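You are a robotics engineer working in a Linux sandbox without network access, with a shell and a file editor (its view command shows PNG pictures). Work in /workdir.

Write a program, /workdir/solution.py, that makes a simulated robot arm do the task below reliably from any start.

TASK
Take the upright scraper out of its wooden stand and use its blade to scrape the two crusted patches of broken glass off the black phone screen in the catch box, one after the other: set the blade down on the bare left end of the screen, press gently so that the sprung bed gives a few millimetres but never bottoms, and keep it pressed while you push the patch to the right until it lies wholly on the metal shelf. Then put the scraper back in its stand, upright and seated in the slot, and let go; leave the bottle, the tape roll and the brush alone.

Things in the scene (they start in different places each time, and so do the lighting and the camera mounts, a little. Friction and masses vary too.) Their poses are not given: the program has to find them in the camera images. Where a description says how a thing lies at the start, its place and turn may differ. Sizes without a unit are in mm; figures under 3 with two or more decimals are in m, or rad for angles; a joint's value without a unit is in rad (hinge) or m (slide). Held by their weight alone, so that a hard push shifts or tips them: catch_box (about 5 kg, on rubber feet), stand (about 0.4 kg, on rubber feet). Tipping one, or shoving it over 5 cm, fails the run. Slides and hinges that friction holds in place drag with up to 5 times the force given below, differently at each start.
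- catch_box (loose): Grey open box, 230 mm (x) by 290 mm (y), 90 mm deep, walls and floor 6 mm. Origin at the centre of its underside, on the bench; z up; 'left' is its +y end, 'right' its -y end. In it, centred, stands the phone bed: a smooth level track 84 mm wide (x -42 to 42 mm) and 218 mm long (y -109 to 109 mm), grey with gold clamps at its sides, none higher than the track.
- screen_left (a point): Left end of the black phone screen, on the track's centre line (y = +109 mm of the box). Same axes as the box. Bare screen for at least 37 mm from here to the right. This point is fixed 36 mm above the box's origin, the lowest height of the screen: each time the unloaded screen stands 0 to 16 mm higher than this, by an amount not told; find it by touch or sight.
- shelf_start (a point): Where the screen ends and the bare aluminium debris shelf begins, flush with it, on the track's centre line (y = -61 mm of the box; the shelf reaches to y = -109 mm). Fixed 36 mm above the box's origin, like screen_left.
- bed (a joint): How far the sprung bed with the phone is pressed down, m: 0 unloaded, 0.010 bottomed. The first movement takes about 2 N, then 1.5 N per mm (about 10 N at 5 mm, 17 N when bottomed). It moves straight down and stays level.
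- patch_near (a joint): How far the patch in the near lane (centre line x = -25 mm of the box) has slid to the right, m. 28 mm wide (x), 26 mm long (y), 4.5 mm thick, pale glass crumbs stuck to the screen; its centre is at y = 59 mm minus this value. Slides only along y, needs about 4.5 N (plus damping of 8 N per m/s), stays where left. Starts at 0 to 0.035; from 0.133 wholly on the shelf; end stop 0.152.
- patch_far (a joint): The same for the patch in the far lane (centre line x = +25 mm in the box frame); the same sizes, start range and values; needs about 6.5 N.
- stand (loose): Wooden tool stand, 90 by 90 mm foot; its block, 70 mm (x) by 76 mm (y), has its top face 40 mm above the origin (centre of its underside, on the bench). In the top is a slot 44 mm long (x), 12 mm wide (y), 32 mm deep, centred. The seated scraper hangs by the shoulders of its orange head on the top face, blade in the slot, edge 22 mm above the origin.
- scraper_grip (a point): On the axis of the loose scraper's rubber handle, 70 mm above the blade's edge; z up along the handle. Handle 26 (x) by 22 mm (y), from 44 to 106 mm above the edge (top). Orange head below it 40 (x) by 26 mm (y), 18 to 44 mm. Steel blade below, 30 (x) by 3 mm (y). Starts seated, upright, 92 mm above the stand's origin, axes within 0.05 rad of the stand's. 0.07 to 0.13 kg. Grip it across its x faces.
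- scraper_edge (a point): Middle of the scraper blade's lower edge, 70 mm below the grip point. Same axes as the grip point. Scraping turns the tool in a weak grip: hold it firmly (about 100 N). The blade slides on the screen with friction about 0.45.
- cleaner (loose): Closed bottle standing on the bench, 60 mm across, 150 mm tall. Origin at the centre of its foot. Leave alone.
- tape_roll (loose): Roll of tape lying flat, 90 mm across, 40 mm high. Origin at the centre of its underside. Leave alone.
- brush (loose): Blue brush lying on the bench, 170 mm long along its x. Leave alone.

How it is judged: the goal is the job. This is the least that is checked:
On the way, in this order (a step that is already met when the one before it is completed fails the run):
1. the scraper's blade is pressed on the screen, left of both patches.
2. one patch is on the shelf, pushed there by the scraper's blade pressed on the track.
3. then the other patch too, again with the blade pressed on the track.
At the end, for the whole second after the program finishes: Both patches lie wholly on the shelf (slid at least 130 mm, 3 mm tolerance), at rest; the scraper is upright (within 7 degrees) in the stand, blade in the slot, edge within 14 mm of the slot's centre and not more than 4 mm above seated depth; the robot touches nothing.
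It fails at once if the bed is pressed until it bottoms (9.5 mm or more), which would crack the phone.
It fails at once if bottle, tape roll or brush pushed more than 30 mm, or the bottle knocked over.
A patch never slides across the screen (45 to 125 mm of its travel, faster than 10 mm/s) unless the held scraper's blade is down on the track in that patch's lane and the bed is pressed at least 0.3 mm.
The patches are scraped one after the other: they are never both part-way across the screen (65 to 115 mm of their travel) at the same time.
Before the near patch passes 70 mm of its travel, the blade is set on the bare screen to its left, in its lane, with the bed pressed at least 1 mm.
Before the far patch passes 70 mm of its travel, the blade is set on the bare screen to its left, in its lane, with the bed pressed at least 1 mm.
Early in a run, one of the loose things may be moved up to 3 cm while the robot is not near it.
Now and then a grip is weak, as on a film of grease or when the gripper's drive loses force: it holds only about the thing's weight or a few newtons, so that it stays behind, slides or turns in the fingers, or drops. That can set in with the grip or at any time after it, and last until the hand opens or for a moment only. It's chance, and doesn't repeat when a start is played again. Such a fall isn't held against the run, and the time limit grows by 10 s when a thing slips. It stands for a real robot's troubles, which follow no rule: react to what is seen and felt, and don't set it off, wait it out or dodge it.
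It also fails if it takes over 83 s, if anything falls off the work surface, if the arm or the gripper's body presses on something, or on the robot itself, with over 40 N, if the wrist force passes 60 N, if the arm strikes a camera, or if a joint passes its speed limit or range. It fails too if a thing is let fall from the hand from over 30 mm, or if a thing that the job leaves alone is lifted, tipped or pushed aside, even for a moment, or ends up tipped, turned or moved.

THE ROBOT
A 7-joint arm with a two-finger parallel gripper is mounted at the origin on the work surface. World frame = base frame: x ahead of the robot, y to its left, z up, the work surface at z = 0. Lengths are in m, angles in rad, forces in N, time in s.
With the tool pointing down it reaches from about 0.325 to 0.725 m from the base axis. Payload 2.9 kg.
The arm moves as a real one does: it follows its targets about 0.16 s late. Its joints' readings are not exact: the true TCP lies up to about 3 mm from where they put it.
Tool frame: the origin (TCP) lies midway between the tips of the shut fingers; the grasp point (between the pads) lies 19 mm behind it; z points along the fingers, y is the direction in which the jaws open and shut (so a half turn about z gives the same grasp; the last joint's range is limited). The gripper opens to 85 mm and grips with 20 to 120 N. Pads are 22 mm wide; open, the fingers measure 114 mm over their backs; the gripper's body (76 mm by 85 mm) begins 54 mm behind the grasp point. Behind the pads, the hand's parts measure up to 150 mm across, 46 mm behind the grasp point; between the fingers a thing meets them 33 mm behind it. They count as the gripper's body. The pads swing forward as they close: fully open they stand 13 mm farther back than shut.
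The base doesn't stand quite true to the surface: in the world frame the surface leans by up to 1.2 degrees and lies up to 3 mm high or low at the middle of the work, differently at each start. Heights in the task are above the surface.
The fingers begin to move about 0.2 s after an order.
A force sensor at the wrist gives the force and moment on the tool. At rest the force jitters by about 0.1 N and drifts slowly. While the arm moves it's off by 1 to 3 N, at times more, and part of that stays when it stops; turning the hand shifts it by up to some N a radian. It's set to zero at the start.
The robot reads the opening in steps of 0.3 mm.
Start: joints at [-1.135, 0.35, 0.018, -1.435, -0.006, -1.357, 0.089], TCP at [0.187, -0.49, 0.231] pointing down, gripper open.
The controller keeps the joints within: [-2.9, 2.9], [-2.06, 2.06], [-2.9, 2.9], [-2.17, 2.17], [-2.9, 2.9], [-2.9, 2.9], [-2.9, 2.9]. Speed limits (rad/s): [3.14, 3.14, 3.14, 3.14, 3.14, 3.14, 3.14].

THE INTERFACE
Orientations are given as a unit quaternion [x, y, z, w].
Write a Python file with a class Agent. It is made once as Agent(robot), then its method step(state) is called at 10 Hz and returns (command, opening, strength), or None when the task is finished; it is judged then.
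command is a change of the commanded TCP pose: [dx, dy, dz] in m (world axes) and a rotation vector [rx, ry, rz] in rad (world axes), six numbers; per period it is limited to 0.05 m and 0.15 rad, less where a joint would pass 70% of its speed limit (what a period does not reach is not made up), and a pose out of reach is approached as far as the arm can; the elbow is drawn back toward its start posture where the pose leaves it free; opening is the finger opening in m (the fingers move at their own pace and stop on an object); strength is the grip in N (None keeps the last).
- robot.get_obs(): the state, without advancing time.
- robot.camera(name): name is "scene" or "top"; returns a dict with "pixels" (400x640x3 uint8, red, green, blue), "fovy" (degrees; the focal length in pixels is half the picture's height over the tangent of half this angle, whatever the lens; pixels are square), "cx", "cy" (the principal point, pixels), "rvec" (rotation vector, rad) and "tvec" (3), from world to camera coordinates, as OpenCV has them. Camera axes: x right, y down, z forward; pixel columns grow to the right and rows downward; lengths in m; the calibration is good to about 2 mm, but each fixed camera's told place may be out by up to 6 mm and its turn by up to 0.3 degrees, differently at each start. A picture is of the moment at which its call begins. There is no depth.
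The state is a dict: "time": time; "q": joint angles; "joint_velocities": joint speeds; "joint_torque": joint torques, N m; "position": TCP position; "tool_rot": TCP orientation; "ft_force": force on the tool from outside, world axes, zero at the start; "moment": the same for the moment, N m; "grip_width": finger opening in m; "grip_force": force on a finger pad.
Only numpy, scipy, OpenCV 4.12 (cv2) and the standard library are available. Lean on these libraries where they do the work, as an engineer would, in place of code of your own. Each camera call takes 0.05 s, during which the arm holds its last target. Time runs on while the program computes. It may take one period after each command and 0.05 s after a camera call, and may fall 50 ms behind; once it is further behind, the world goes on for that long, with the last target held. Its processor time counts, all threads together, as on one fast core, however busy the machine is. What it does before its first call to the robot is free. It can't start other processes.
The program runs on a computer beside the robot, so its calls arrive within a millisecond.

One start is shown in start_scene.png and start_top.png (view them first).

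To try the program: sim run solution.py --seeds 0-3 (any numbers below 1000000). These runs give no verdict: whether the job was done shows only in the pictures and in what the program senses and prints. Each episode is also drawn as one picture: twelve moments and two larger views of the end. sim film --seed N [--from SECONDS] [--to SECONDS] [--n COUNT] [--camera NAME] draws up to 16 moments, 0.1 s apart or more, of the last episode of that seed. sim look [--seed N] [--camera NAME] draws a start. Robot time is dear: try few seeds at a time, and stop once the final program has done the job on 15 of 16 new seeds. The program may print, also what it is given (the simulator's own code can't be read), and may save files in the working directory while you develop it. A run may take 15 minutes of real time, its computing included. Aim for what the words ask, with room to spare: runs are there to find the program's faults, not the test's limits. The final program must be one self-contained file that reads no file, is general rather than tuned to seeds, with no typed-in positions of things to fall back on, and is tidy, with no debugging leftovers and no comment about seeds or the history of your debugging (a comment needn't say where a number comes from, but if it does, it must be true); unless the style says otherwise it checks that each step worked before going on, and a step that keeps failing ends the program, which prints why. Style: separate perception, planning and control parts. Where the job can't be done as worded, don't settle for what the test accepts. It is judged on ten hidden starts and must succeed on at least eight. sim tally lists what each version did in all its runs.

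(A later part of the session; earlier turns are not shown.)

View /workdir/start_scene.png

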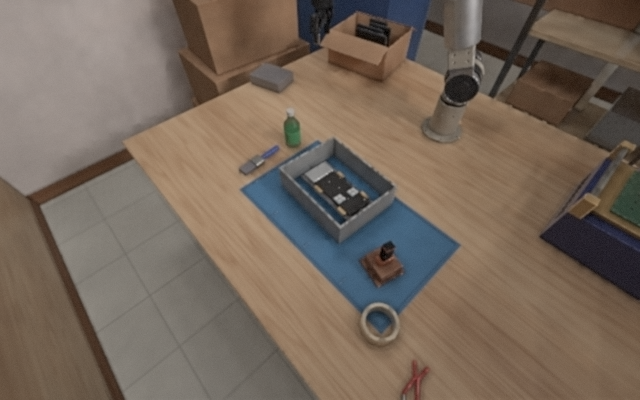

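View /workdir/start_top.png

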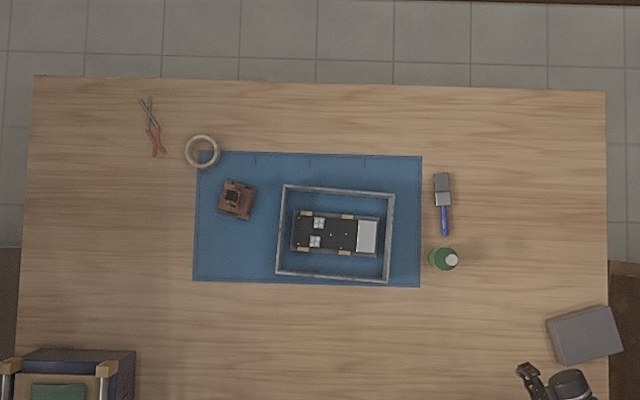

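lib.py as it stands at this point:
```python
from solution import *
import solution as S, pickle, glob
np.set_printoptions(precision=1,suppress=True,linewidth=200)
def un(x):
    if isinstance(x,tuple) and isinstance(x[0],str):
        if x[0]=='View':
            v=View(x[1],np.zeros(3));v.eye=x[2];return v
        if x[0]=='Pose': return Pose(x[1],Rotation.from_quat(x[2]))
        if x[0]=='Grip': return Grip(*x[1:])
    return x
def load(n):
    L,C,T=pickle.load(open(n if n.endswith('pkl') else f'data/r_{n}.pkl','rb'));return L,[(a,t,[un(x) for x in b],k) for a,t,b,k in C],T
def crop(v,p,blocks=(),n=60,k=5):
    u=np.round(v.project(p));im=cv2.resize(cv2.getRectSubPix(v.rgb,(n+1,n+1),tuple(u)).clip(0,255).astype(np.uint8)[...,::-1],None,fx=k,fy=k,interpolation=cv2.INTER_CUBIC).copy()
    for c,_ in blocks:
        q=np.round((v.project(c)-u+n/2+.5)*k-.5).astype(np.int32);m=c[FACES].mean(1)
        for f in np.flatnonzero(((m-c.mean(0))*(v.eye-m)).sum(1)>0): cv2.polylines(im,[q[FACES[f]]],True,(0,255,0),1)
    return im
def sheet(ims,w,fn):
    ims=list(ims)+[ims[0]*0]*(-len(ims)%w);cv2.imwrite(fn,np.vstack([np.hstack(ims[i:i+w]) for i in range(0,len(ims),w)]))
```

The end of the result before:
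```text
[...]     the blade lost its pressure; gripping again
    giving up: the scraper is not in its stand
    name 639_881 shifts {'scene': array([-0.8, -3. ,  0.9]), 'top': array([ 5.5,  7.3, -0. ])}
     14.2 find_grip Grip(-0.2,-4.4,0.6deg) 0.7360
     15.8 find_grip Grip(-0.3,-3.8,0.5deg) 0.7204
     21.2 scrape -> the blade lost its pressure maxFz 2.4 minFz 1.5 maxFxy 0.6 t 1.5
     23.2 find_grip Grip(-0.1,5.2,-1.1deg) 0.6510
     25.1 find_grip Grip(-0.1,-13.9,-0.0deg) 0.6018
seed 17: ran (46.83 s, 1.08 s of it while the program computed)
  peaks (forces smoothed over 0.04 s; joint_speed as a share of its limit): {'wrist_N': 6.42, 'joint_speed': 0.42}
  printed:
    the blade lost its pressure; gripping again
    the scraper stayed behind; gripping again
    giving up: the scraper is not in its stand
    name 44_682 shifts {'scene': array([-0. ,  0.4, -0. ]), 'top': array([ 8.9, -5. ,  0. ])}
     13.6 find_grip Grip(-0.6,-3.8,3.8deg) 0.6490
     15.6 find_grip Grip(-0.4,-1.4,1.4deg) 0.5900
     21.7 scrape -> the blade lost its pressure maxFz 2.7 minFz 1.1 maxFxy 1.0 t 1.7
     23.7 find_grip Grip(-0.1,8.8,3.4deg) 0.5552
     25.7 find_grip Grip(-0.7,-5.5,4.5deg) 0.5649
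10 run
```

```bash
cd /workdir; cat > tl.py <<'E'
from lib import *
import sys
L,C,T=load(sys.argv[1]);print('\n'.join(T))
for a in sys.argv[2:]:
  t0,t1=map(float,a.split('-'))
  for l in L:
    if t0<l['time']<t1: print(f"{l['time']:.1f}",l['tag'],l['position']*1e3,(l['position']-l['goal'])*1e3,l['F'],round(l['grip_width']*1e3,1),round(l['grip_force'],1))
E
python3 tl.py 639_881 18.3-23 25-29; python3 tl.py 44_682 19-22 26-33| cut -c1-120; sim film --seed 16 --from 22 --to 34 --n 16;sim film --seed 17 --from 24 --to 40 --n 16
```

```bash
cd /workdir; python3 - <<'E'
from lib import *
for n in '882_11 773_777 176_604 639_881 44_682'.split():
    L,C,T=load(n);print(n)
    last=None
    for l in L:
        k=(round(l['grip_width']*1e3),round(l['grip_force']/4))
        if k!=last and l['time']>10 and (l['grip_width']<.03): print(f"  {l['time']:.1f} {l['tag']} w{l['grip_width']*1e3:.1f} f{l['grip_force']:.0f} z{l['position'][2]*1e3:.0f}",end=';')
        last=k
    print()
E
```

```text
  0.0 find_stand [576.5 307.9   0. ] yaw 20.7 [570.9 307.2  22. ] yaw 20.7 0.6134
  0.0 find_box [477.6  37.3   0. ] yaw -5.0
  0.0 find_stand [582.3 318.8   0. ] yaw 20.1 [578.8 318.   22. ] yaw 20.1 0.7745
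  4.2 camera_error [-0.8 -3.   0.9]
  4.2 find_stand [581.1 315.7   0. ] yaw 20.2 [577.3 315.   22. ] yaw 20.2 0.7738
  8.4 descend -> True hand [578.2 315.9 126.5] F [-0.5  0.3  2.7]
  9.1 find_stand [580.2 315.5  -1.5] yaw 20.4 [575.8 314.8  20.5] yaw 20.4 0.7545
 11.8 descend -> False hand [575.8 315.4  77.7] F [-0.1  0.1  0.1]
 14.2 find_grip Grip(-0.2,-4.4,0.6deg) 0.7360
 15.8 find_grip Grip(-0.3,-3.8,0.5deg) 0.7204
 15.8 find_box [475.7  27.1   0. ] yaw -5.0
 15.8 patch_travel 0.0237
 15.8 patch_travel 0.0330
 19.7 descend -> True hand [458.9 120.3  95.8] F [-0.2  0.1  2.2]
 21.2 scrape -> the blade lost its pressure maxFz 2.4 minFz 1.5 maxFxy 0.6 t 1.5
 23.2 find_grip Grip(-0.1,5.2,-1.1deg) 0.6510
 23.2 find_box [475.7  27.1   0. ] yaw -5.0
 23.2 patch_travel 0.0240
 23.2 patch_travel 0.0332
 25.1 find_grip Grip(-0.1,-13.9,-0.0deg) 0.6018
 25.1 find_stand [580.6 316.3  -1.5] yaw 19.6 [580.6 316.3  20.5] yaw 19.6 0.6917
 28.9 descend -> False hand [580.2 317.1  78.7] F [-0.3  0.1  0.2]
 32.5 descend -> False hand [578.6 321.6  78.8] F [-0.1  0.2  0.1]
 36.5 descend -> False hand [580.4 313.5  78.3] F [ 0.4 -0.3  0. ]
 40.1 descend -> True hand [587.5 316.9  87. ] F [-0.5  0.1  5.4]
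 42.0 find_stand [528.2 311.3  -1.5] yaw 1.1 [532.7 319.8  20.5] yaw 1.1 0.4156
 42.0 find_stand [528.3 312.8  -1.5] yaw -9.3 [533.6 322.8  20.5] yaw -9.3 0.3859
18.4 descend [458.6 120.9 113.7] [-0.2  0.5  1.9] [ 0.1 -0.1  0.4] 25.8 13.8
18.5 descend [458.8 120.5 112.4] [-0.   0.1  2. ] [-0.2  0.1  0.2] 25.8 13.8
18.6 descend [458.8 120.5 111. ] [-0.   0.1  2. ] [ 0.  -0.2  0.5] 25.8 13.8
18.7 descend [458.8 120.4 109.6] [0. 0. 2.] [-0.1 -0.2  0.4] 25.8 13.8
18.8 descend [458.9 120.4 108.3] [ 0.1 -0.   2. ] [-0.2 -0.2  0.1] 25.8 13.8
18.9 descend [458.9 120.4 106.8] [ 0.1 -0.   2. ] [-0.4 -0.1  0.1] 25.8 13.8
19.0 descend [458.9 120.3 105.4] [ 0.1 -0.1  2. ] [-0.3  0.1  0. ] 25.8 13.8
19.1 descend [458.9 120.3 104.1] [ 0.1 -0.1  2. ] [-0.5  0.  -0. ] 25.8 13.8
19.2 descend [458.9 120.3 102.6] [ 0.1 -0.1  2. ] [-0.2 -0.1 -0. ] 25.8 13.8
19.3 descend [458.9 120.3 101.3] [ 0.1 -0.1  2. ] [-0.2  0.2  0.1] 25.8 13.8
19.4 descend [458.8 120.3  99.8] [ 0.1 -0.1  2. ] [ 0.1  0.2 -0. ] 25.8 13.8
19.5 descend [458.9 120.3  98.5] [ 0.1 -0.1  2. ] [-0.1  0.2  0.2] 25.8 13.8
19.6 descend [458.9 120.3  97. ] [ 0.1 -0.1  2. ] [ 0.  -0.2  0.1] 25.8 13.8
19.7 descend [458.9 120.3  95.8] [ 0.2 -0.1  2.1] [-0.2  0.1  2.2] 25.8 14.0
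19.8 scrape [458.9 120.3  94.8] [ 0.1 -0.1 -0.3] [-0.1  0.1  2. ] 25.8 14.0
19.9 scrape [458.9 120.3  94.7] [ 0.2 -0.   0.3] [-0.2  0.   2.3] 25.8 14.0
20.0 scrape [458.9 120.4  94.6] [0.2 0.  0.8] [-0.1  0.2  2.1] 25.8 14.0
20.1 scrape [458.9 120.4  94. ] [0.2 0.  0.9] [-0.2  0.   2.3] 25.8 13.8
20.2 scrape [458.9 120.3  93.3] [ 0.1 -0.1  0.9] [-0.2  0.2  2.3] 25.8 13.8
20.3 scrape [458.9 120.3  92.7] [ 0.2 -0.1  0.9] [-0.2 -0.   2.4] 25.8 13.8
20.4 scrape [458.9 120.2  92. ] [0.2 0.5 0.8] [-0.2  0.1  2.4] 25.8 13.8
20.5 scrape [458.9 119.8  91.4] [0.3 1.4 0.9] [0.1 0.1 2.4] 25.8 13.8
20.6 unload [458.8 119.   90.9] [ 0.1 -0.5  0.3] [ 0.2 -0.2  2.1] 25.8 13.8
20.7 unload [458.8 119.   90.6] [-0.  -1.5  0.1] [ 0.1 -0.3  2.2] 25.8 13.8
20.8 unload [458.9 119.5  90.4] [-0.1 -2.1 -0.2] [ 0.3 -0.2  2.3] 25.8 13.8
20.9 unload [458.9 120.   90. ] [-0.2 -2.7 -0.5] [ 0.3 -0.3  2.1] 25.8 13.8
21.0 unload [458.9 120.7  89.8] [-0.4 -3.1 -0.8] [ 0.3 -0.6  1.9] 25.8 13.7
21.1 unload [459.  122.   89.5] [-0.3 -1.8 -1.1] [ 0.3 -0.   1.5] 25.8 13.7
21.2 unload [459.  122.8  89.4] [-0.2 -1.  -1.2] [-0.  -0.   1.6] 25.8 13.7
21.3  [458.3 123.   89.4] [-1.  -0.7 -6.4] [-0.4 -0.3 -0.2] 25.8 13.6
21.4  [457.5 123.1  91.4] [ -1.8  -0.6 -18. ] [-0.2 -0.3 -1.4] 25.8 13.5
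21.5  [457.8 123.2 101.3] [ -1.4  -0.6 -26.5] [-1.  -0.6 -1.1] 25.8 13.5
21.6  [458.7 123.5 117. ] [ -0.6  -0.3 -30.6] [-0.1  0.5 -0.6] 25.8 13.5
21.7  [459.  123.8 135. ] [ -0.2   0.1 -30.6] [-0.3  1.2  0.6] 25.8 13.5
21.8  [459.2 124.2 152.6] [ -0.    0.4 -25.5] [-0.2  0.2  0.9] 25.8 13.5
21.9  [459.3 124.7 166.7] [  0.    0.9 -15.3] [-0.5  0.6  0.8] 25.8 13.5
22.0  [459.2 125.2 175.2] [-2.  -3.6 -6.8] [-0.8 -0.2  0.6] 25.8 13.5
22.1  [460.  127.4 179.5] [ -6.2 -14.2  -2.5] [-1.1 -1.2 -0.3] 25.8 13.5
22.2  [464.8 136.6 183.6] [ -8.1 -22.4   1.6] [-0.4 -0.5  1.1] 25.8 13.5
22.3  [470.5 151.  183.7] [ -9.7 -26.4   1.7] [ 0.1 -0.1  0.8] 25.8 13.5
22.4  [476.8 167.8 183.4] [ -9.6 -25.7   1.4] [-0.9 -0.1  0.1] 25.8 13.5
22.5  [482.9 184.1 183.3] [ -7.6 -20.    1.3] [-0.7 -0.5  0.6] 25.8 13.5
22.6  [487.5 197.8 183. ] [-3.9 -8.6  1. ] [-0.3  0.5 -0.3] 25.8 13.5
22.7 settle [488.7 207.4 182.5] [-2.8  1.1  0.5] [-1.3  2.5  0.5] 25.8 13.5
22.8 settle [490.3 207.5 182.3] [-1.2  1.1  0.3] [0.  0.3 0.2] 25.8 13.5
22.9 settle [491.4 206.  182.1] [-0.  -0.3  0.1] [0.  0.2 0.1] 25.8 13.5
25.1 settle [580.7 315.2 180.6] [ 0.6 -0.2  0.1] [ 0.1 -0.  -0.1] 25.8 13.7
25.4  [580.1 315.7 180.3] [-0.1  0.1  5.1] [-0.4 -0.2  0.2] 25.8 13.7
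25.6  [580.7 316.  178.5] [ 0.5  0.2 16.5] [ 0.1 -0.2  0.6] 25.8 13.7
25.6  [581.2 316.6 168.5] [ 0.9  0.6 23.6] [-0.6 -0.2  0.6] 25.8 13.7
25.8  [580.7 316.9 153.4] [ 0.4  0.5 25.5] [-0.  -0.2  1. ] 25.8 13.7
25.9  [580.6 317.  137.7] [ 0.2  0.4 22.4] [ 0.3  0.4 -0.6] 25.8 13.7
25.9  [580.4 317.2 124.2] [ 0.   0.5 13.3] [-0.   0.1 -0.6] 25.8 13.7
26.1 settle [580.3 317.2 116. ] [-0.2  0.5  5.1] [-0.2 -0.3 -0.4] 25.8 13.7
26.1 settle [580.3 317.3 112.9] [-0.1  0.6  2. ] [-0.2  0.1 -0.4] 25.8 13.7
26.2 settle [580.4 317.3 111.8] [-0.   0.6  0.9] [ 0.1 -0.2 -0.1] 25.8 13.7
26.4 settle [580.3 317.4 111.4] [-0.1  0.7  0.5] [ 0.3  0.  -0.3] 25.8 13.7
26.4 settle [580.3 317.3 111.2] [-0.1  0.6  0.3] [ 0.1  0.1 -0.1] 25.8 13.7
26.6 descend [580.3 317.2 110.8] [-0.1  0.5  1.5] [-0.1  0.2  0.1] 25.8 13.7
26.6 descend [580.3 317.1 109.7] [-0.1  0.4  2. ] [-0.2  0.1 -0.2] 25.8 13.7
26.8 descend [580.2 317.1 108.2] [-0.2  0.4  2.1] [0.4 0.1 0.1] 25.8 13.7
26.9 descend [580.2 317.1 106.7] [-0.2  0.4  2.2] [0.2 0.1 0.5] 25.8 13.7
26.9 descend [580.2 317.1 105.1] [-0.2  0.4  2.2] [ 0.1 -0.   0.5] 25.8 13.7
27.1 descend [580.2 317.1 103.5] [-0.2  0.4  2.2] [-0.   0.   0.2] 25.8 13.7
27.1 descend [580.2 317.1 101.9] [-0.2  0.4  2.2] [-0.3 -0.3  0.3] 25.8 13.7
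27.2 descend [580.2 317.1 100.3] [-0.2  0.4  2.2] [-0.3 -0.2  0.3] 25.8 13.7
27.4 descend [580.2 317.1  98.7] [-0.2  0.4  2.2] [-0.7 -0.2  0.3] 25.8 13.7
27.4 descend [580.2 317.1  97.1] [-0.2  0.4  2.2] [-0.1 -0.2  0.4] 25.8 13.7
27.6 descend [580.2 317.1  95.5] [-0.2  0.4  2.2] [-0.1 -0.   0.5] 25.8 13.7
27.6 descend [580.2 317.1  93.9] [-0.2  0.4  2.2] [-0.1 -0.   0.2] 25.8 13.7
27.8 descend [580.2 317.1  92.3] [-0.2  0.4  2.2] [-0.1 -0.1  0.4] 25.8 13.7
27.9 descend [580.2 317.1  90.7] [-0.2  0.4  2.2] [0.2 0.  0.2] 25.8 13.7
27.9 descend [580.2 317.1  89.1] [-0.2  0.4  2.2] [-0.1 -0.2  0.3] 25.8 13.7
28.1 descend [580.2 317.   87.5] [-0.2  0.4  2.2] [-0.1 -0.1  0.1] 25.8 13.7
28.1 descend [580.2 317.1  85.9] [-0.2  0.4  2.2] [ 0.  -0.3  0.1] 25.8 13.7
28.2 descend [580.2 317.1  84.3] [-0.2  0.4  2.2] [-0.3  0.1  0.5] 25.8 13.7
28.4 descend [580.2 317.1  82.7] [-0.2  0.4  2.2] [-0.1 -0.   0.5] 25.8 13.7
28.4 descend [580.2 317.1  81.1] [-0.2  0.4  2.2] [-0.4  0.1  0.3] 25.8 13.7
28.6 descend [580.2 317.1  79.6] [-0.3  0.4  0.8] [-0.4 -0.1  0.2] 25.8 13.7
28.6 descend [580.2 317.1  79. ] [-0.2  0.4  0.1] [-0.4  0.   0.2] 25.8 13.7
28.8 descend [580.2 317.1  78.8] [-0.2  0.4 -0.1] [-0.2  0.1  0.3] 25.8 13.7
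28.9 descend [580.2 317.1  78.7] [-0.2  0.4 -0.2] [-0.3  0.1  0.2] 25.8 13.7
28.9  [580.2 317.1  78.7] [-0.3  0.4 -3.8] [-0.1 -0.   0.2] 25.8 13.7
  0.0 find_stand [592.5 328.1   0. ] yaw 6.5 [595.1 324.2  22. ] yaw 6.5 0.5978
  0.0 find_box [611.4 -57.2   0. ] yaw -4.2
  0.0 find_stand [600.4 320.7   0. ] yaw 5.8 [601.3 317.6  22. ] yaw 5.8 0.7055
  4.5 camera_error [-0.   0.4 -0. ]
  4.5 find_stand [600.5 320.9   0. ] yaw 5.8 [601.3 318.   22. ] yaw 5.8 0.7304
  8.2 descend -> True hand [602.1 318.3 132.5] F [-0.6 -0.   5.4]
  8.9 find_stand [602.8 321.2   4.5] yaw 5.8 [603.1 318.   26.5] yaw 5.8 0.6906
 11.4 descend -> False hand [603.5 318.2  84. ] F [-0.   0.1  0.1]
 13.6 find_grip Grip(-0.6,-3.8,3.8deg) 0.6490
 15.6 find_grip Grip(-0.4,-1.4,1.4deg) 0.5900
 15.6 find_box [620.9 -79.4   0. ] yaw -4.3
 15.6 patch_travel 0.0365
 15.6 patch_travel 0.0307
 20.0 descend -> True hand [602.9  12.6  93.5] F [-0.4 -0.4  2.3]
 21.7 scrape -> the blade lost its pressure maxFz 2.7 minFz 1.1 maxFxy 1.0 t 1.7
 23.7 find_grip Grip(-0.1,8.8,3.4deg) 0.5552
 23.7 find_box [620.9 -79.4   0. ] yaw -4.3
 23.7 patch_travel 0.0365
 23.7 patch_travel 0.0307
 25.7 find_grip Grip(-0.7,-5.5,4.5deg) 0.5649
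 25.7 find_stand [602.5 321.3   4.5] yaw 6.6 [602.5 321.3  26.5] yaw 6.6 0.4895
 29.6 descend -> False hand [602.4 321.1  77. ] F [-0.   0.  -0.1]
 33.8 descend -> False hand [602.1 324.9  75.8] F [-0.3 -0.4  1.5]
 36.7 descend -> True hand [603.7 314.8  91.2] F [-0.3  0.1  3.9]
 38.5 find_stand [580.3 319.5   4.5] yaw 6.3 [564.6 320.6  26.5] yaw 6.3 0.4362
 38.5 find_stand [578.1 319.5   4.5] yaw 7.0 [564.5 320.6  26.5] yaw 7.0 0.4422
 41.3 descend -> False hand [564.5 320.2  83.3] F [-0.4  0.1 -0.1]
 45.3 find_stand [521.3 316.9   4.5] yaw 1.7 [514.5 322.7  26.5] yaw 1.7 0.3438
19.1 descend [602.9  12.8 105.4] [ 0.1 -0.2  1.9] [ 0.  -0.2 -0.2] 25.8 17.0
19.2 descend [602.9  12.7 104. ] [ 0.1 -0.2  1.9] [ 0.3 -0.5 -0.1] 25.8 17.0
19.3 descend [602.9  12.8 102.7] [ 0.1 -0.2  1.9] [-0.  -0.2  0.1] 25.8 17.0
19.4 descend [602.9  12.8 101.3] [ 0.2 -0.2  1.9] [-0.  -0.3 -0. ] 25.8 17.0
19.5 descend [602.9  12.8  99.8] [ 0.1 -0.2  1.9] [-0.1 -0.4 -0.2] 25.8 17.0
19.6 descend [602.9  12.8  98.5] [ 0.2 -0.2  1.9] [ 0.2 -0.5 -0. ] 25.8 17.0
19.7 descend [602.9  12.8  97.1] [ 0.1 -0.2  1.9] [ 0.2 -0.2  0. ] 25.8 17.0
19.8 descend [602.9  12.8  95.7] [ 0.2 -0.2  1.9] [ 0.1 -0.2 -0.2] 25.8 17.0
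19.9 descend [602.9  12.8  94.3] [ 0.2 -0.2  1.9] [ 0.2 -0.5 -0.6] 25.8 17.0
20.0 descend [602.9  12.6  93.5] [ 0.1 -0.4  2.5] [-0.4 -0.4  2.3] 25.8 17.2
20.1 scrape [602.9  12.5  92.3] [ 0.1 -0.4 -0.6] [-0.2 -0.5  2.2] 25.8 17.0
20.2 scrape [602.9  12.5  92.2] [ 0.1 -0.4  0.1] [-0.2 -0.7  2.3] 25.8 17.0
20.3 scrape [602.9  12.8  92.2] [ 0.2 -0.2  0.7] [-0.3 -0.5  2.2] 25.8 17.0
20.4 scrape [602.9  12.8  91.9] [ 0.2 -0.2  1.1] [-0.2 -0.4  2.7] 25.8 17.0
20.5 scrape [602.9  12.9  91. ] [ 0.1 -0.1  0.7] [ 0.  -0.4  2.5] 25.8 17.0
20.6 scrape [602.9  12.7  90.4] [ 0.1 -0.3  0.7] [ 0.  -0.4  2.4] 25.8 17.0
20.7 scrape [602.9  12.8  89.8] [0.2 0.5 0.7] [ 0.1 -0.1  2.5] 25.8 17.0
20.8 scrape [602.8  12.3  89.1] [0.2 1.3 0.7] [ 0.4 -0.1  2.5] 25.8 17.0
20.9 scrape [602.8  11.3  88.5] [0.3 2.3 0.7] [ 0.  -0.2  2.2] 25.8 17.0
21.0 scrape [602.7   9.7  87.9] [0.4 3.3 0.7] [ 0.2 -0.1  2.1] 25.8 17.0
21.1 unload [602.6   7.7  87.3] [ 0.2 -0.1  0.1] [ 0.6 -0.4  1.8] 25.8 17.0
21.2 unload [602.5   7.4  87.1] [ 0.  -1.9 -0.1] [ 0.4 -0.6  2.1] 25.8 17.0
21.3 unload [602.5   7.4  87. ] [-0.2 -3.3 -0.2] [ 0.4 -0.4  2.4] 25.8 17.0
21.4 unload [602.5   7.8  86.8] [-0.3 -4.4 -0.4] [ 0.4 -0.7  2.4] 25.8 17.0
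21.5 unload [602.6   9.5  86.5] [-0.3 -4.2 -0.7] [ 0.5 -0.9  1.8] 25.8 17.0
21.6 unload [602.8  11.7  86.2] [-0.2 -1.9 -1. ] [ 0.3 -0.6  1.3] 25.8 17.0
21.7 unload [602.9  12.9  86.1] [-0.1 -0.7 -1.1] [ 0.2 -0.6  1.1] 25.8 17.0
21.8  [602.8  13.4  86.1] [-0.2 -0.2 -6.2] [ 0.4 -0.5  1. ] 25.8 16.9
21.9  [600.6  13.7  86.8] [ -2.3   0.  -18.7] [-0.5 -0.4 -1. ] 25.8 16.8
22.0  [600.4  14.1  94.8] [ -2.5   0.5 -28.8] [-0.  -0.4 -1.7] 25.8 16.8
26.1  [602.5 321.1 186.4] [-0.3 -0.1  5.2] [-0.1 -0.  -0.2] 25.8 16.8
26.2  [604.4 321.9 184.5] [ 1.6  0.8 16.8] [ 0.6 -0.   1. ] 25.8 16.8
26.3  [604.2 322.  174. ] [ 1.5  1.  24.1] [0.2 0.6 0.7] 25.8 16.8
26.4  [603.6 321.9 158.4] [ 1.   0.9 26.7] [-0.2 -0.4  0. ] 25.8 16.8
26.5  [603.4 321.9 141.8] [ 0.8  0.9 24.8] [-0.6  0.8 -0.3] 25.8 16.8
26.6  [603.1 321.7 126.6] [ 0.6  0.8 17.1] [0.2 0.6 0.5] 25.8 16.8
26.7  [602.7 321.5 116.1] [0.1 0.6 6.9] [-0.1  0.3 -0.3] 25.8 16.8
26.8 settle [602.6 321.4 111.7] [0.  0.5 2.5] [ 0.5  0.2 -0.1] 25.8 16.8
26.9 settle [602.7 321.3 110.3] [0.1 0.4 1.1] [0.2 0.4 0. ] 25.8 16.8
27.0 settle [602.6 321.3 109.7] [0.  0.4 0.5] [ 0.1 -0.1  0.1] 25.8 16.8
27.1 settle [602.5 321.2 109.4] [-0.   0.3  0.2] [ 0.1 -0.1 -0. ] 25.8 16.8
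27.2 settle [602.5 321.2 109.2] [-0.1  0.2  0. ] [0.2 0.  0.1] 25.8 16.8
27.3 descend [602.5 321.2 109. ] [-0.   0.3  1.4] [-0.1 -0.  -0.1] 25.8 16.8
27.4 descend [602.4 321.1 107.9] [-0.1  0.2  1.9] [-0.1 -0.1 -0. ] 25.8 16.8
27.5 descend [602.3 321.1 106.5] [-0.2  0.2  2.1] [-0.1  0.3 -0. ] 25.8 16.8
27.6 descend [602.3 321.1 104.9] [-0.2  0.1  2.1] [-0.1  0.1  0. ] 25.8 16.8
27.7 descend [602.3 321.  103.3] [-0.2  0.1  2.1] [-0.2  0.1 -0. ] 25.8 16.8
27.8 descend [602.3 321.1 101.7] [-0.2  0.2  2.1] [-0.1 -0.   0.4] 25.8 16.8
27.9 descend [602.3 321.1 100.2] [-0.2  0.2  2.2] [ 0.   0.2 -0. ] 25.8 16.8
28.0 descend [602.3 321.1  98.5] [-0.2  0.2  2.1] [ 0.1 -0.  -0.1] 25.8 16.8
28.1 descend [602.4 321.   97. ] [-0.2  0.1  2.2] [-0.2 -0.  -0. ] 25.8 16.8
28.2 descend [602.4 321.1  95.4] [-0.2  0.2  2.2] [-0.2  0.2 -0.4] 25.8 16.8
28.3 descend [602.4 321.1  93.8] [-0.2  0.2  2.2] [-0.2  0.2 -0.4] 25.8 16.8
28.4 descend [602.3 321.1  92.2] [-0.2  0.2  2.2] [-0.4  0.2 -0.2] 25.8 16.8
28.5 descend [602.3 321.1  90.6] [-0.2  0.2  2.2] [-0.1  0.2 -0. ] 25.8 16.8
28.6 descend [602.3 321.1  89. ] [-0.2  0.2  2.2] [-0.3  0.6 -0.3] 25.8 16.8
28.7 descend [602.3 321.1  87.4] [-0.2  0.2  2.2] [ 0.   0.2 -0.1] 25.8 16.8
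28.8 descend [602.3 321.1  85.8] [-0.2  0.2  2.2] [-0.1  0.  -0.2] 25.8 16.8
28.9 descend [602.4 321.1  84.2] [-0.2  0.2  2.2] [-0.1  0.3 -0.2] 25.8 16.8
29.0 descend [602.3 321.1  82.6] [-0.2  0.2  2.2] [0.1 0.2 0.1] 25.8 16.8
29.1 descend [602.4 321.1  81. ] [-0.2  0.2  2.2] [-0.1 -0.  -0.1] 25.8 16.8
29.2 descend [602.3 321.1  79.3] [-0.2  0.2  2.1] [0.3 0.4 0.2] 25.8 16.8
29.3 descend [602.3 321.1  77.9] [-0.3  0.2  0.7] [-0.1  0.2 -0.1] 25.8 16.8
29.4 descend [602.3 321.1  77.3] [-0.2  0.2  0.1] [-0.1 -0.1  0. ] 25.8 16.8
29.5 descend [602.3 321.1  77.1] [-0.2  0.2 -0.1] [-0.1  0.2  0.2] 25.8 16.8
29.6 descend [602.4 321.1  77. ] [-0.2  0.2 -0.2] [-0.   0.  -0.1] 25.8 16.8
29.7  [602.3 321.1  77. ] [-0.3  0.2 -3.8] [ 0.1 -0.   0.2] 25.8 16.8
29.8  [601.5 320.7  77. ] [ -1.   -0.2 -12.2] [0.2 0.  0.1] 25.8 16.8
29.9  [599.6 319.2  78.7] [ -2.9  -1.7 -20.4] [-0.6 -0.3 -1. ] 25.8 16.8
30.0  [600.7 319.2  87.8] [ -1.8  -1.7 -19. ] [-0.5 -0.  -0.6] 25.8 16.8
30.1  [602.1 319.4  98.3] [ -0.4  -1.5 -10.9] [-0.1  0.3  0.4] 25.8 16.8
30.2  [602.3 320.5 104.5] [-0.1 -1.7 -4.7] [-0.3  0.5  0.5] 25.8 16.8
30.3  [602.4 321.  107. ] [ 0.3 -3.5 -2.2] [-0.1 -0.1 -0.1] 25.8 16.8
30.4  [602.2 322.9 108.3] [ 0.2 -2.9 -0.9] [ 0.  0. -0.] 25.8 16.8
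30.5 settle [601.9 325.  109.4] [-0.  -0.9  0.2] [-0.2  0.3  0.1] 25.8 16.8
30.6 settle [601.9 325.7 109.9] [-0.1 -0.1  0.7] [-0.1  0.2  0.3] 25.8 16.8
30.7 settle [601.8 326.1 110.1] [-0.2  0.2  0.9] [-0.2  0.3  0. ] 25.8 16.8
30.8 settle [601.9 326.2 110.2] [-0.1  0.4  1. ] [ 0.2  0.  -0. ] 25.8 16.8
30.9 settle [601.8 326.4 110.3] [-0.1  0.5  1.1] [ 0.  -0.  -0.2] 25.8 16.8
31.0 settle [601.8 326.5 110.3] [-0.2  0.7  1.1] [ 0.1  0.1 -0.2] 25.8 16.8
31.1 settle [601.7 326.7 110.3] [-0.3  0.8  1.1] [ 0.  -0.  -0.3] 25.8 16.8
31.2 settle [601.7 326.8 110.3] [-0.3  0.9  1.1] [-0.  -0.  -0.2] 25.8 16.8
31.3 settle [601.6 326.9 110.2] [-0.4  1.   1. ] [0.2 0.1 0.2] 25.8 16.8
31.4 settle [601.5 326.5 109.1] [-0.5  0.7 -0.1] [-0.2  0.2 -0.3] 25.8 16.8
31.5 descend [601.7 325.7 108.3] [-0.3 -0.1  0.7] [-0.  -0.   0.2] 25.8 16.8
31.6 descend [601.8 325.3 107.3] [-0.2 -0.6  1.3] [-0.3 -0.5 -0.2] 25.8 16.8
31.7 descend [602.9 325.5 106.4] [ 0.9 -0.4  2. ] [-0.2 -0.4 -0.2] 25.8 16.8
31.8 descend [603.7 326.  105.4] [1.7 0.1 2.6] [0.3 0.1 0.3] 25.8 16.8
31.9 descend [603.2 325.8 103.2] [ 1.2 -0.1  2. ] [-0.  -0.4 -0. ] 25.8 16.8
32.0 descend [602.8 325.4 101. ] [ 0.8 -0.5  1.4] [-0.3 -0.1  0.1] 25.8 16.8
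32.1 descend [602.6 325.2  99. ] [ 0.6 -0.7  1. ] [-0.4 -0.3  0.2] 25.8 16.8
32.2 descend [602.4 325.1  97.3] [ 0.4 -0.8  0.9] [0.1 0.1 0.2] 25.8 16.8
32.3 descend [602.4 324.9  95.6] [ 0.4 -0.9  0.8] [-0.   0.1 -0. ] 25.8 16.8
32.4 descend [602.3 324.9  93.9] [ 0.3 -1.   0.7] [-0.   0.2  0. ] 25.8 16.8
32.5 descend [602.4 324.8  92.3] [ 0.4 -1.1  0.7] [-0.3 -0.1  0.5] 25.8 16.8
32.6 descend [602.3 324.8  90.6] [ 0.3 -1.1  0.6] [-0.1 -0.1  0.1] 25.8 16.8
32.7 descend [602.3 324.7  89. ] [ 0.4 -1.1  0.6] [-0.  -0.1 -0.1] 25.8 16.8
32.8 descend [602.3 324.7  87.4] [ 0.4 -1.2  0.6] [ 0.2 -0.   0.1] 25.8 16.8
32.9 descend [602.4 324.7  85.8] [ 0.4 -1.2  0.7] [-0.3 -0.  -0.1] 25.8 16.8
picture: /workdir/pics/part_0_16.png
picture: /workdir/pics/part_1_17.png
```

```text
882_11
  10.9 fingers w24.4 f117 z80;  11.2  w25.8 f7 z82;  11.3  w25.8 f5 z87;  11.7  w23.2 f0 z131;  11.8  w7.1 f0 z146;  11.9  w0.0 f0 z160;  13.1 fingers w13.4 f0 z185;  13.2 fingers w28.2 f0 z185;  17.5 fingers w24.4 f117 z81;  24.7 scrape w24.4 f118 z100;  30.9  w24.4 f118 z109;  36.4 scrape w24.4 f118 z100;  36.5 scrape w24.4 f118 z99;  37.0 scrape w24.4 f118 z97;  42.9  w24.4 f118 z110;  49.8 descend w24.4 f118 z81;
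773_777
  12.1 fingers w24.4 f117 z81;  12.4  w25.8 f10 z83;  12.5  w25.8 f9 z87;  12.7  w25.8 f6 z108;  12.8  w25.8 f8 z119;  12.9  w22.9 f0 z132;  13.0  w6.8 f0 z147;  13.1  w0.0 f0 z161;  14.3 fingers w13.4 f0 z185;  14.4 fingers w28.2 f0 z185;  19.1 fingers w24.4 f117 z82;  30.4 scrape w24.4 f118 z89;  32.1 scrape w24.4 f118 z89;  34.0 unload w24.4 f118 z89;  34.4  w24.4 f118 z90;  42.2 scrape w24.4 f118 z88;  46.5  w24.4 f118 z90;  55.8 descend w24.4 f118 z82;
176_604
  12.0 fingers w24.4 f117 z79;  12.2  w24.9 f65 z79;  12.3  w25.8 f7 z80;  12.5  w25.8 f5 z96;  12.6  w23.5 f118 z106;  21.7 descend w23.5 f118 z103;  26.6 fingers w24.4 f117 z79;  26.9  w25.5 f34 z78;  44.2  w24.4 f116 z88;  52.3 fingers w24.4 f117 z79;  58.8 scrape w24.4 f118 z97;  64.9  w24.4 f118 z103;  70.3 scrape w24.4 f118 z96;  76.2  w24.4 f118 z103;  83.8 descend w24.4 f119 z79;
639_881
  12.2 fingers w24.4 f117 z77;  12.4  w24.7 f88 z77;  12.6  w25.8 f15 z79;  12.7  w25.8 f14 z83;  19.7 descend w25.8 f14 z96;  20.1 scrape w25.8 f14 z94;  40.1 descend w24.7 f115 z87;  40.2 fingers w24.7 f112 z87;
44_682
  11.9 fingers w24.4 f117 z83;  12.1  w24.7 f87 z84;  12.2  w25.8 f18 z85;  36.8 fingers w25.5 f37 z91;  41.8 fingers w16.6 f0 z83;  41.9 fingers w1.8 f0 z83;  42.0 fingers w0.0 f0 z83;  44.0 fingers w13.4 f0 z186;  44.1 fingers w28.2 f0 z186;
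```

View /workdir/pics/part_0_16.png

View /workdir/pics/film_29_17.png

```bash
cd /workdir; ls pics; python3 tl.py 176_604 39.8-51 | cut -c1-110 | awk 'NR<45 || NR%3==0'
```

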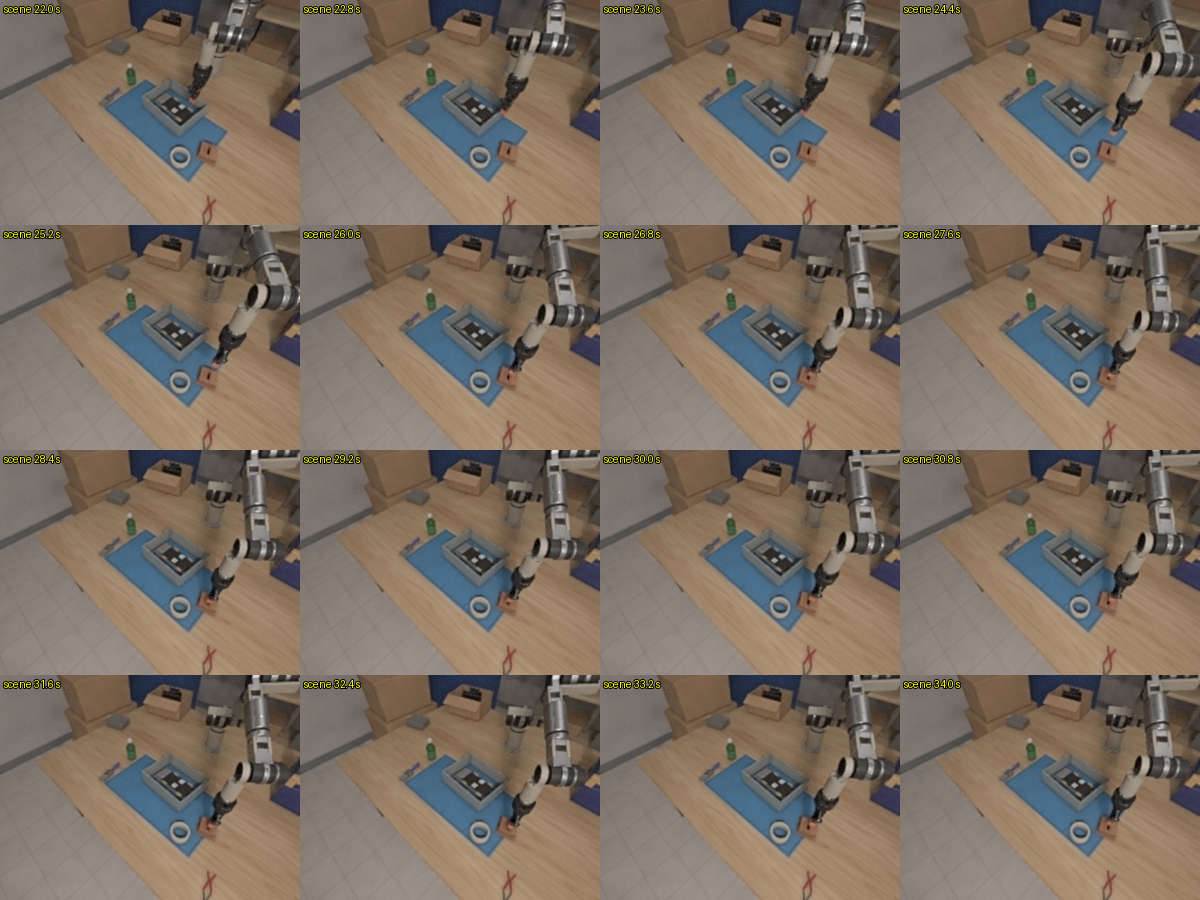

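```text
The path /workdir/pics/film_29_17.png does not exist. Please provide a valid path.
```

```text
a.png
b.png
c.png
film_18_0.png
film_18_1.png
film_21_0.png
film_21_1.png
film_21_2.png
film_22_1.png
film_28_3.png
film_28_4.png
film_28_5.png
film_28_6.png
film_28_7.png
film_28_8.png
film_38_10.png
film_38_11.png
film_38_12.png
film_38_13.png
film_38_14.png
film_38_15.png
film_38_16.png
film_38_17.png
film_38_4.png
film_38_9.png
part_0_16.png
part_1_17.png
scene.png
scenef.png
top.png
topf.png
  0.0 find_stand [455.7 253.5   0. ] yaw -8.6 [453.6 251.4  22. ] yaw -8.6 0.5819
  0.0 find_box [513.3 -98.4   0. ] yaw -14.5
  0.0 find_stand [459.3 250.1   0. ] yaw -8.5 [456.5 249.8  22. ] yaw -8.5 0.8227
  4.5 camera_error [ 1.3  0.8 -1.3]
  4.5 find_stand [461.8 250.8   0. ] yaw -8.6 [458.9 250.5  22. ] yaw -8.6 0.8218
  8.3 descend -> True hand [460.4 251.6 127.9] F [-0.6 -0.   6.7]
  9.0 find_stand [461.6 251.   -0.1] yaw -8.7 [458.2 250.5  21.9] yaw -8.7 0.8194
 11.5 descend -> False hand [458.5 250.8  79.2] F [ 0.1 -0.2  0.1]
 13.7 find_grip Grip(-0.2,-23.1,1.1deg) 0.7610
 16.4 find_grip Grip(0.0,-22.3,0.6deg) 0.7202
 16.4 find_box [538.2 -83.1   0. ] yaw -14.6
 16.4 patch_travel 0.0337
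 16.4 patch_travel 0.0012
 18.7 find_grip Grip(-0.2,-23.0,1.2deg) 0.7720
 18.7 find_stand [461.1 251.1  -0.1] yaw -9.0 [461.1 251.1  21.9] yaw -9.0 0.6237
 21.7 descend -> True hand [461.3 251.8 102.8] F [-0.6  0.1  4.7]
 23.4 find_stand [461.6 250.8  -0.1] yaw -8.6 [462.5 249.4  21.9] yaw -8.6 0.7931
 23.4 find_stand [461.9 250.9  -0.1] yaw -8.8 [462.5 249.3  21.9] yaw -8.8 0.7884
 26.1 descend -> False hand [462.6 249.7  78.6] F [ 0.  -0.1 -0. ]
 28.3 find_grip Grip(-0.1,-4.5,-0.3deg) 0.7623
 30.2 find_grip Grip(0.0,1.2,1.3deg) 0.6681
 30.2 find_box [537.9 -83.4   0. ] yaw -14.6
 30.2 patch_travel 0.0335
 30.2 patch_travel 0.0012
 33.9 descend -> True hand [537.   10.2  97.3] F [-0.9  0.   2.9]
 35.8 scrape -> the blade lost its pressure maxFz 4.3 minFz -0.4 maxFxy 1.0 t 1.9
 37.8 find_grip Grip(-0.1,7.8,10.7deg) 0.7044
 37.8 find_box [537.9 -83.4   0. ] yaw -14.6
 37.8 patch_travel 0.0332
 37.8 patch_travel 0.0010
 39.8 find_grip Grip(-0.2,7.3,8.6deg) 0.7183
 39.8 find_stand [460.7 251.1  -0.1] yaw -8.8 [460.7 251.1  21.9] yaw -8.8 0.7733
 42.1 descend -> True hand [460.3 248.5  90.2] F [-1.1  0.2  4.8]
 44.1 descend -> True hand [461.5 253.7  88.9] F [-0.1  0.1  4.2]
 47.3 descend -> True hand [459.4 243.4  70. ] F [-0.8  0.9  8.4]
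 49.1 find_stand [461.6 250.9  -0.1] yaw -9.0 [462.2 247.6  21.9] yaw -9.0 0.7695
 49.1 find_stand [461.7 251.   -0.1] yaw -9.0 [462.6 247.8  21.9] yaw -9.0 0.7618
 51.8 descend -> False hand [462.5 247.9  78.8] F [-0.1  0.1 -0.3]
 54.0 find_grip Grip(-0.1,-4.1,-0.5deg) 0.7618
 55.9 find_grip Grip(0.1,0.7,0.2deg) 0.6923
 55.9 find_box [537.9 -83.4   0. ] yaw -14.6
 55.9 patch_travel 0.0335
 55.9 patch_travel 0.0012
 58.6 descend -> True hand [536.7   9.7  98. ] F [-1.1  0.3  3.1]
 64.6 scrape -> None maxFz 8.4 minFz 5.9 maxFxy 13.7 t 6.0
 67.1 patch_travel 0.1330
 75.9 scrape -> None maxFz 9.6 minFz 6.2 maxFxy 14.2 t 6.2
 78.7 patch_travel 0.1333
 80.6 find_stand [460.9 251.1  -0.1] yaw -8.8 [460.9 251.1  21.9] yaw -8.8 0.7676
39.8 settle [461.5 250.1 181.7] [-0.4 -0.9 -0.2] [-0.1 -0.   0.1] 25.5 32.3
40.4  [463.2 252.9 170.6] [ 2.   3.2 25.8] [ 0.3 -0.1  0.8] 25.5 32.3
40.7  [460.6 250.6 119.7] [ 0.4  2.4 18.7] [ 0.4  0.3 -1.1] 25.5 32.3
41.0 settle [460.2 249.  101.2] [-0.   0.8  1.2] [ 0.4  0.2 -0.4] 25.5 32.3
41.3 settle [460.2 248.1 100.1] [ 0.  -0.1  0. ] [ 0.2 -0.  -0.1] 25.5 32.3
41.6 descend [461.  248.2  97.9] [0.8 0.  2.6] [-0.1  0.2  0.3] 25.5 32.3
41.9 descend [460.3 248.5  92.9] [0.1 0.3 2.4] [-0.2 -0.   0.2] 25.5 32.3
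42.2  [460.3 248.5  89.3] [ 0.1  0.3 -3.5] [-0.6 -0.1  3.5] 25.5 32.7
42.5  [458.  247.2  93.1] [-2.5 -2.3 -7. ] [-0.2 -0.2  0.3] 25.5 32.3
42.8 settle [460.3 252.5  99.2] [-0.7 -0.6 -0.9] [-0.1  0.2  0. ] 25.5 32.3
43.1 settle [460.9 253.5 100.4] [-0.1  0.3  0.3] [-0.2  0.2 -0. ] 25.5 32.3
43.4 descend [460.9 253.4 100.7] [-0.1  0.3  3.9] [-0.1 -0.1  0.1] 25.5 32.3
43.7 descend [462.7 254.9  96.8] [1.7 1.7 4.7] [-0.2  0.3  0.2] 25.5 32.3
44.0 descend [461.3 253.8  89.9] [0.3 0.7 2.7] [ 0.1  0.5 -0.1] 25.5 32.3
44.3  [461.2 253.4  88. ] [ 0.3  0.3 -9.2] [1.8 1.2 4.7] 24.4 115.8
44.6  [459.3 251.2  96.2] [-0.5  5.3 -3.8] [-0.4 -0.1 -0. ] 24.4 116.1
44.9 settle [459.5 245.2 100.4] [0.1 2.  0.3] [ 0.1 -0.1 -0.1] 24.4 116.1
45.2 settle [459.3 243.8 100. ] [-0.1  0.5 -0.1] [ 0.1 -0.  -0.3] 24.4 116.1
45.5 descend [459.8 243.3  98.9] [0.4 0.1 3.6] [-0.1  0.1  0.3] 24.4 116.0
45.8 descend [460.2 242.9  94.6] [ 0.8 -0.4  4.2] [-0.3  0.1  0.2] 24.4 116.0
46.1 descend [459.6 243.1  88.2] [ 0.1 -0.2  2.5] [-0.   0.4  0.4] 24.4 116.1
46.4 descend [459.3 243.4  83.1] [-0.1  0.2  2.2] [-0.   0.3  0.2] 24.4 116.1
46.7 descend [459.4 243.4  78.3] [-0.1  0.1  2.2] [-0.3  0.4  0.2] 24.4 116.1
47.0 descend [459.4 243.3  73.5] [-0.   0.1  2.2] [-0.3  0.   0.6] 24.4 116.1
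47.3 descend [459.4 243.4  70. ] [-0.   0.1  1.9] [-0.8  0.9  8.4] 24.4 116.6
47.6 fingers [459.8 243.8  69.4] [ 0.4  0.5 -0.6] [0.1 0.2 1.7] 37.7 0.0
47.9 fingers [459.9 243.5  69.4] [ 0.4  0.2 -0.6] [-0.2  0.2  1.7] 60.0 0.0
48.2  [457.2 242.6  78.6] [ -3.   -5.8 -24.4] [-0.3  0.3  0.2] 60.0 0.0
48.5  [459.5 251.  120.3] [ -1.2  -0.5 -21.3] [-0.7  0.1  0.7] 60.0 0.0
48.8  [461.5 251.8 161.6] [  0.8   0.7 -11.3] [-0.5 -0.2  2.4] 60.0 0.0
49.1  [462.1 250.5 173.1] [ 1.4 -0.6  0.2] [-0.4 -0.1  1.4] 60.0 0.0
49.6  [461.1 251.9 163.8] [-1.1  3.4 19. ] [-0.8  0.1  1.4] 60.0 0.0
49.9 settle [462.1 248.6 140.2] [-0.5  0.8  2.3] [-0.4  0.1  1.2] 60.0 0.0
50.2 settle [462.5 248.1 137.9] [-0.1  0.3  0. ] [-0.3  0.2  1.5] 60.0 0.0
50.5  [462.6 248.1 135.6] [-0.   0.3  6.4] [ 0.  -0.1  0.1] 60.0 0.0
50.8  [462.8 247.4 114.9] [ 0.2 -0.4 13.9] [ 0.1  0.1 -0.6] 60.0 0.0
```

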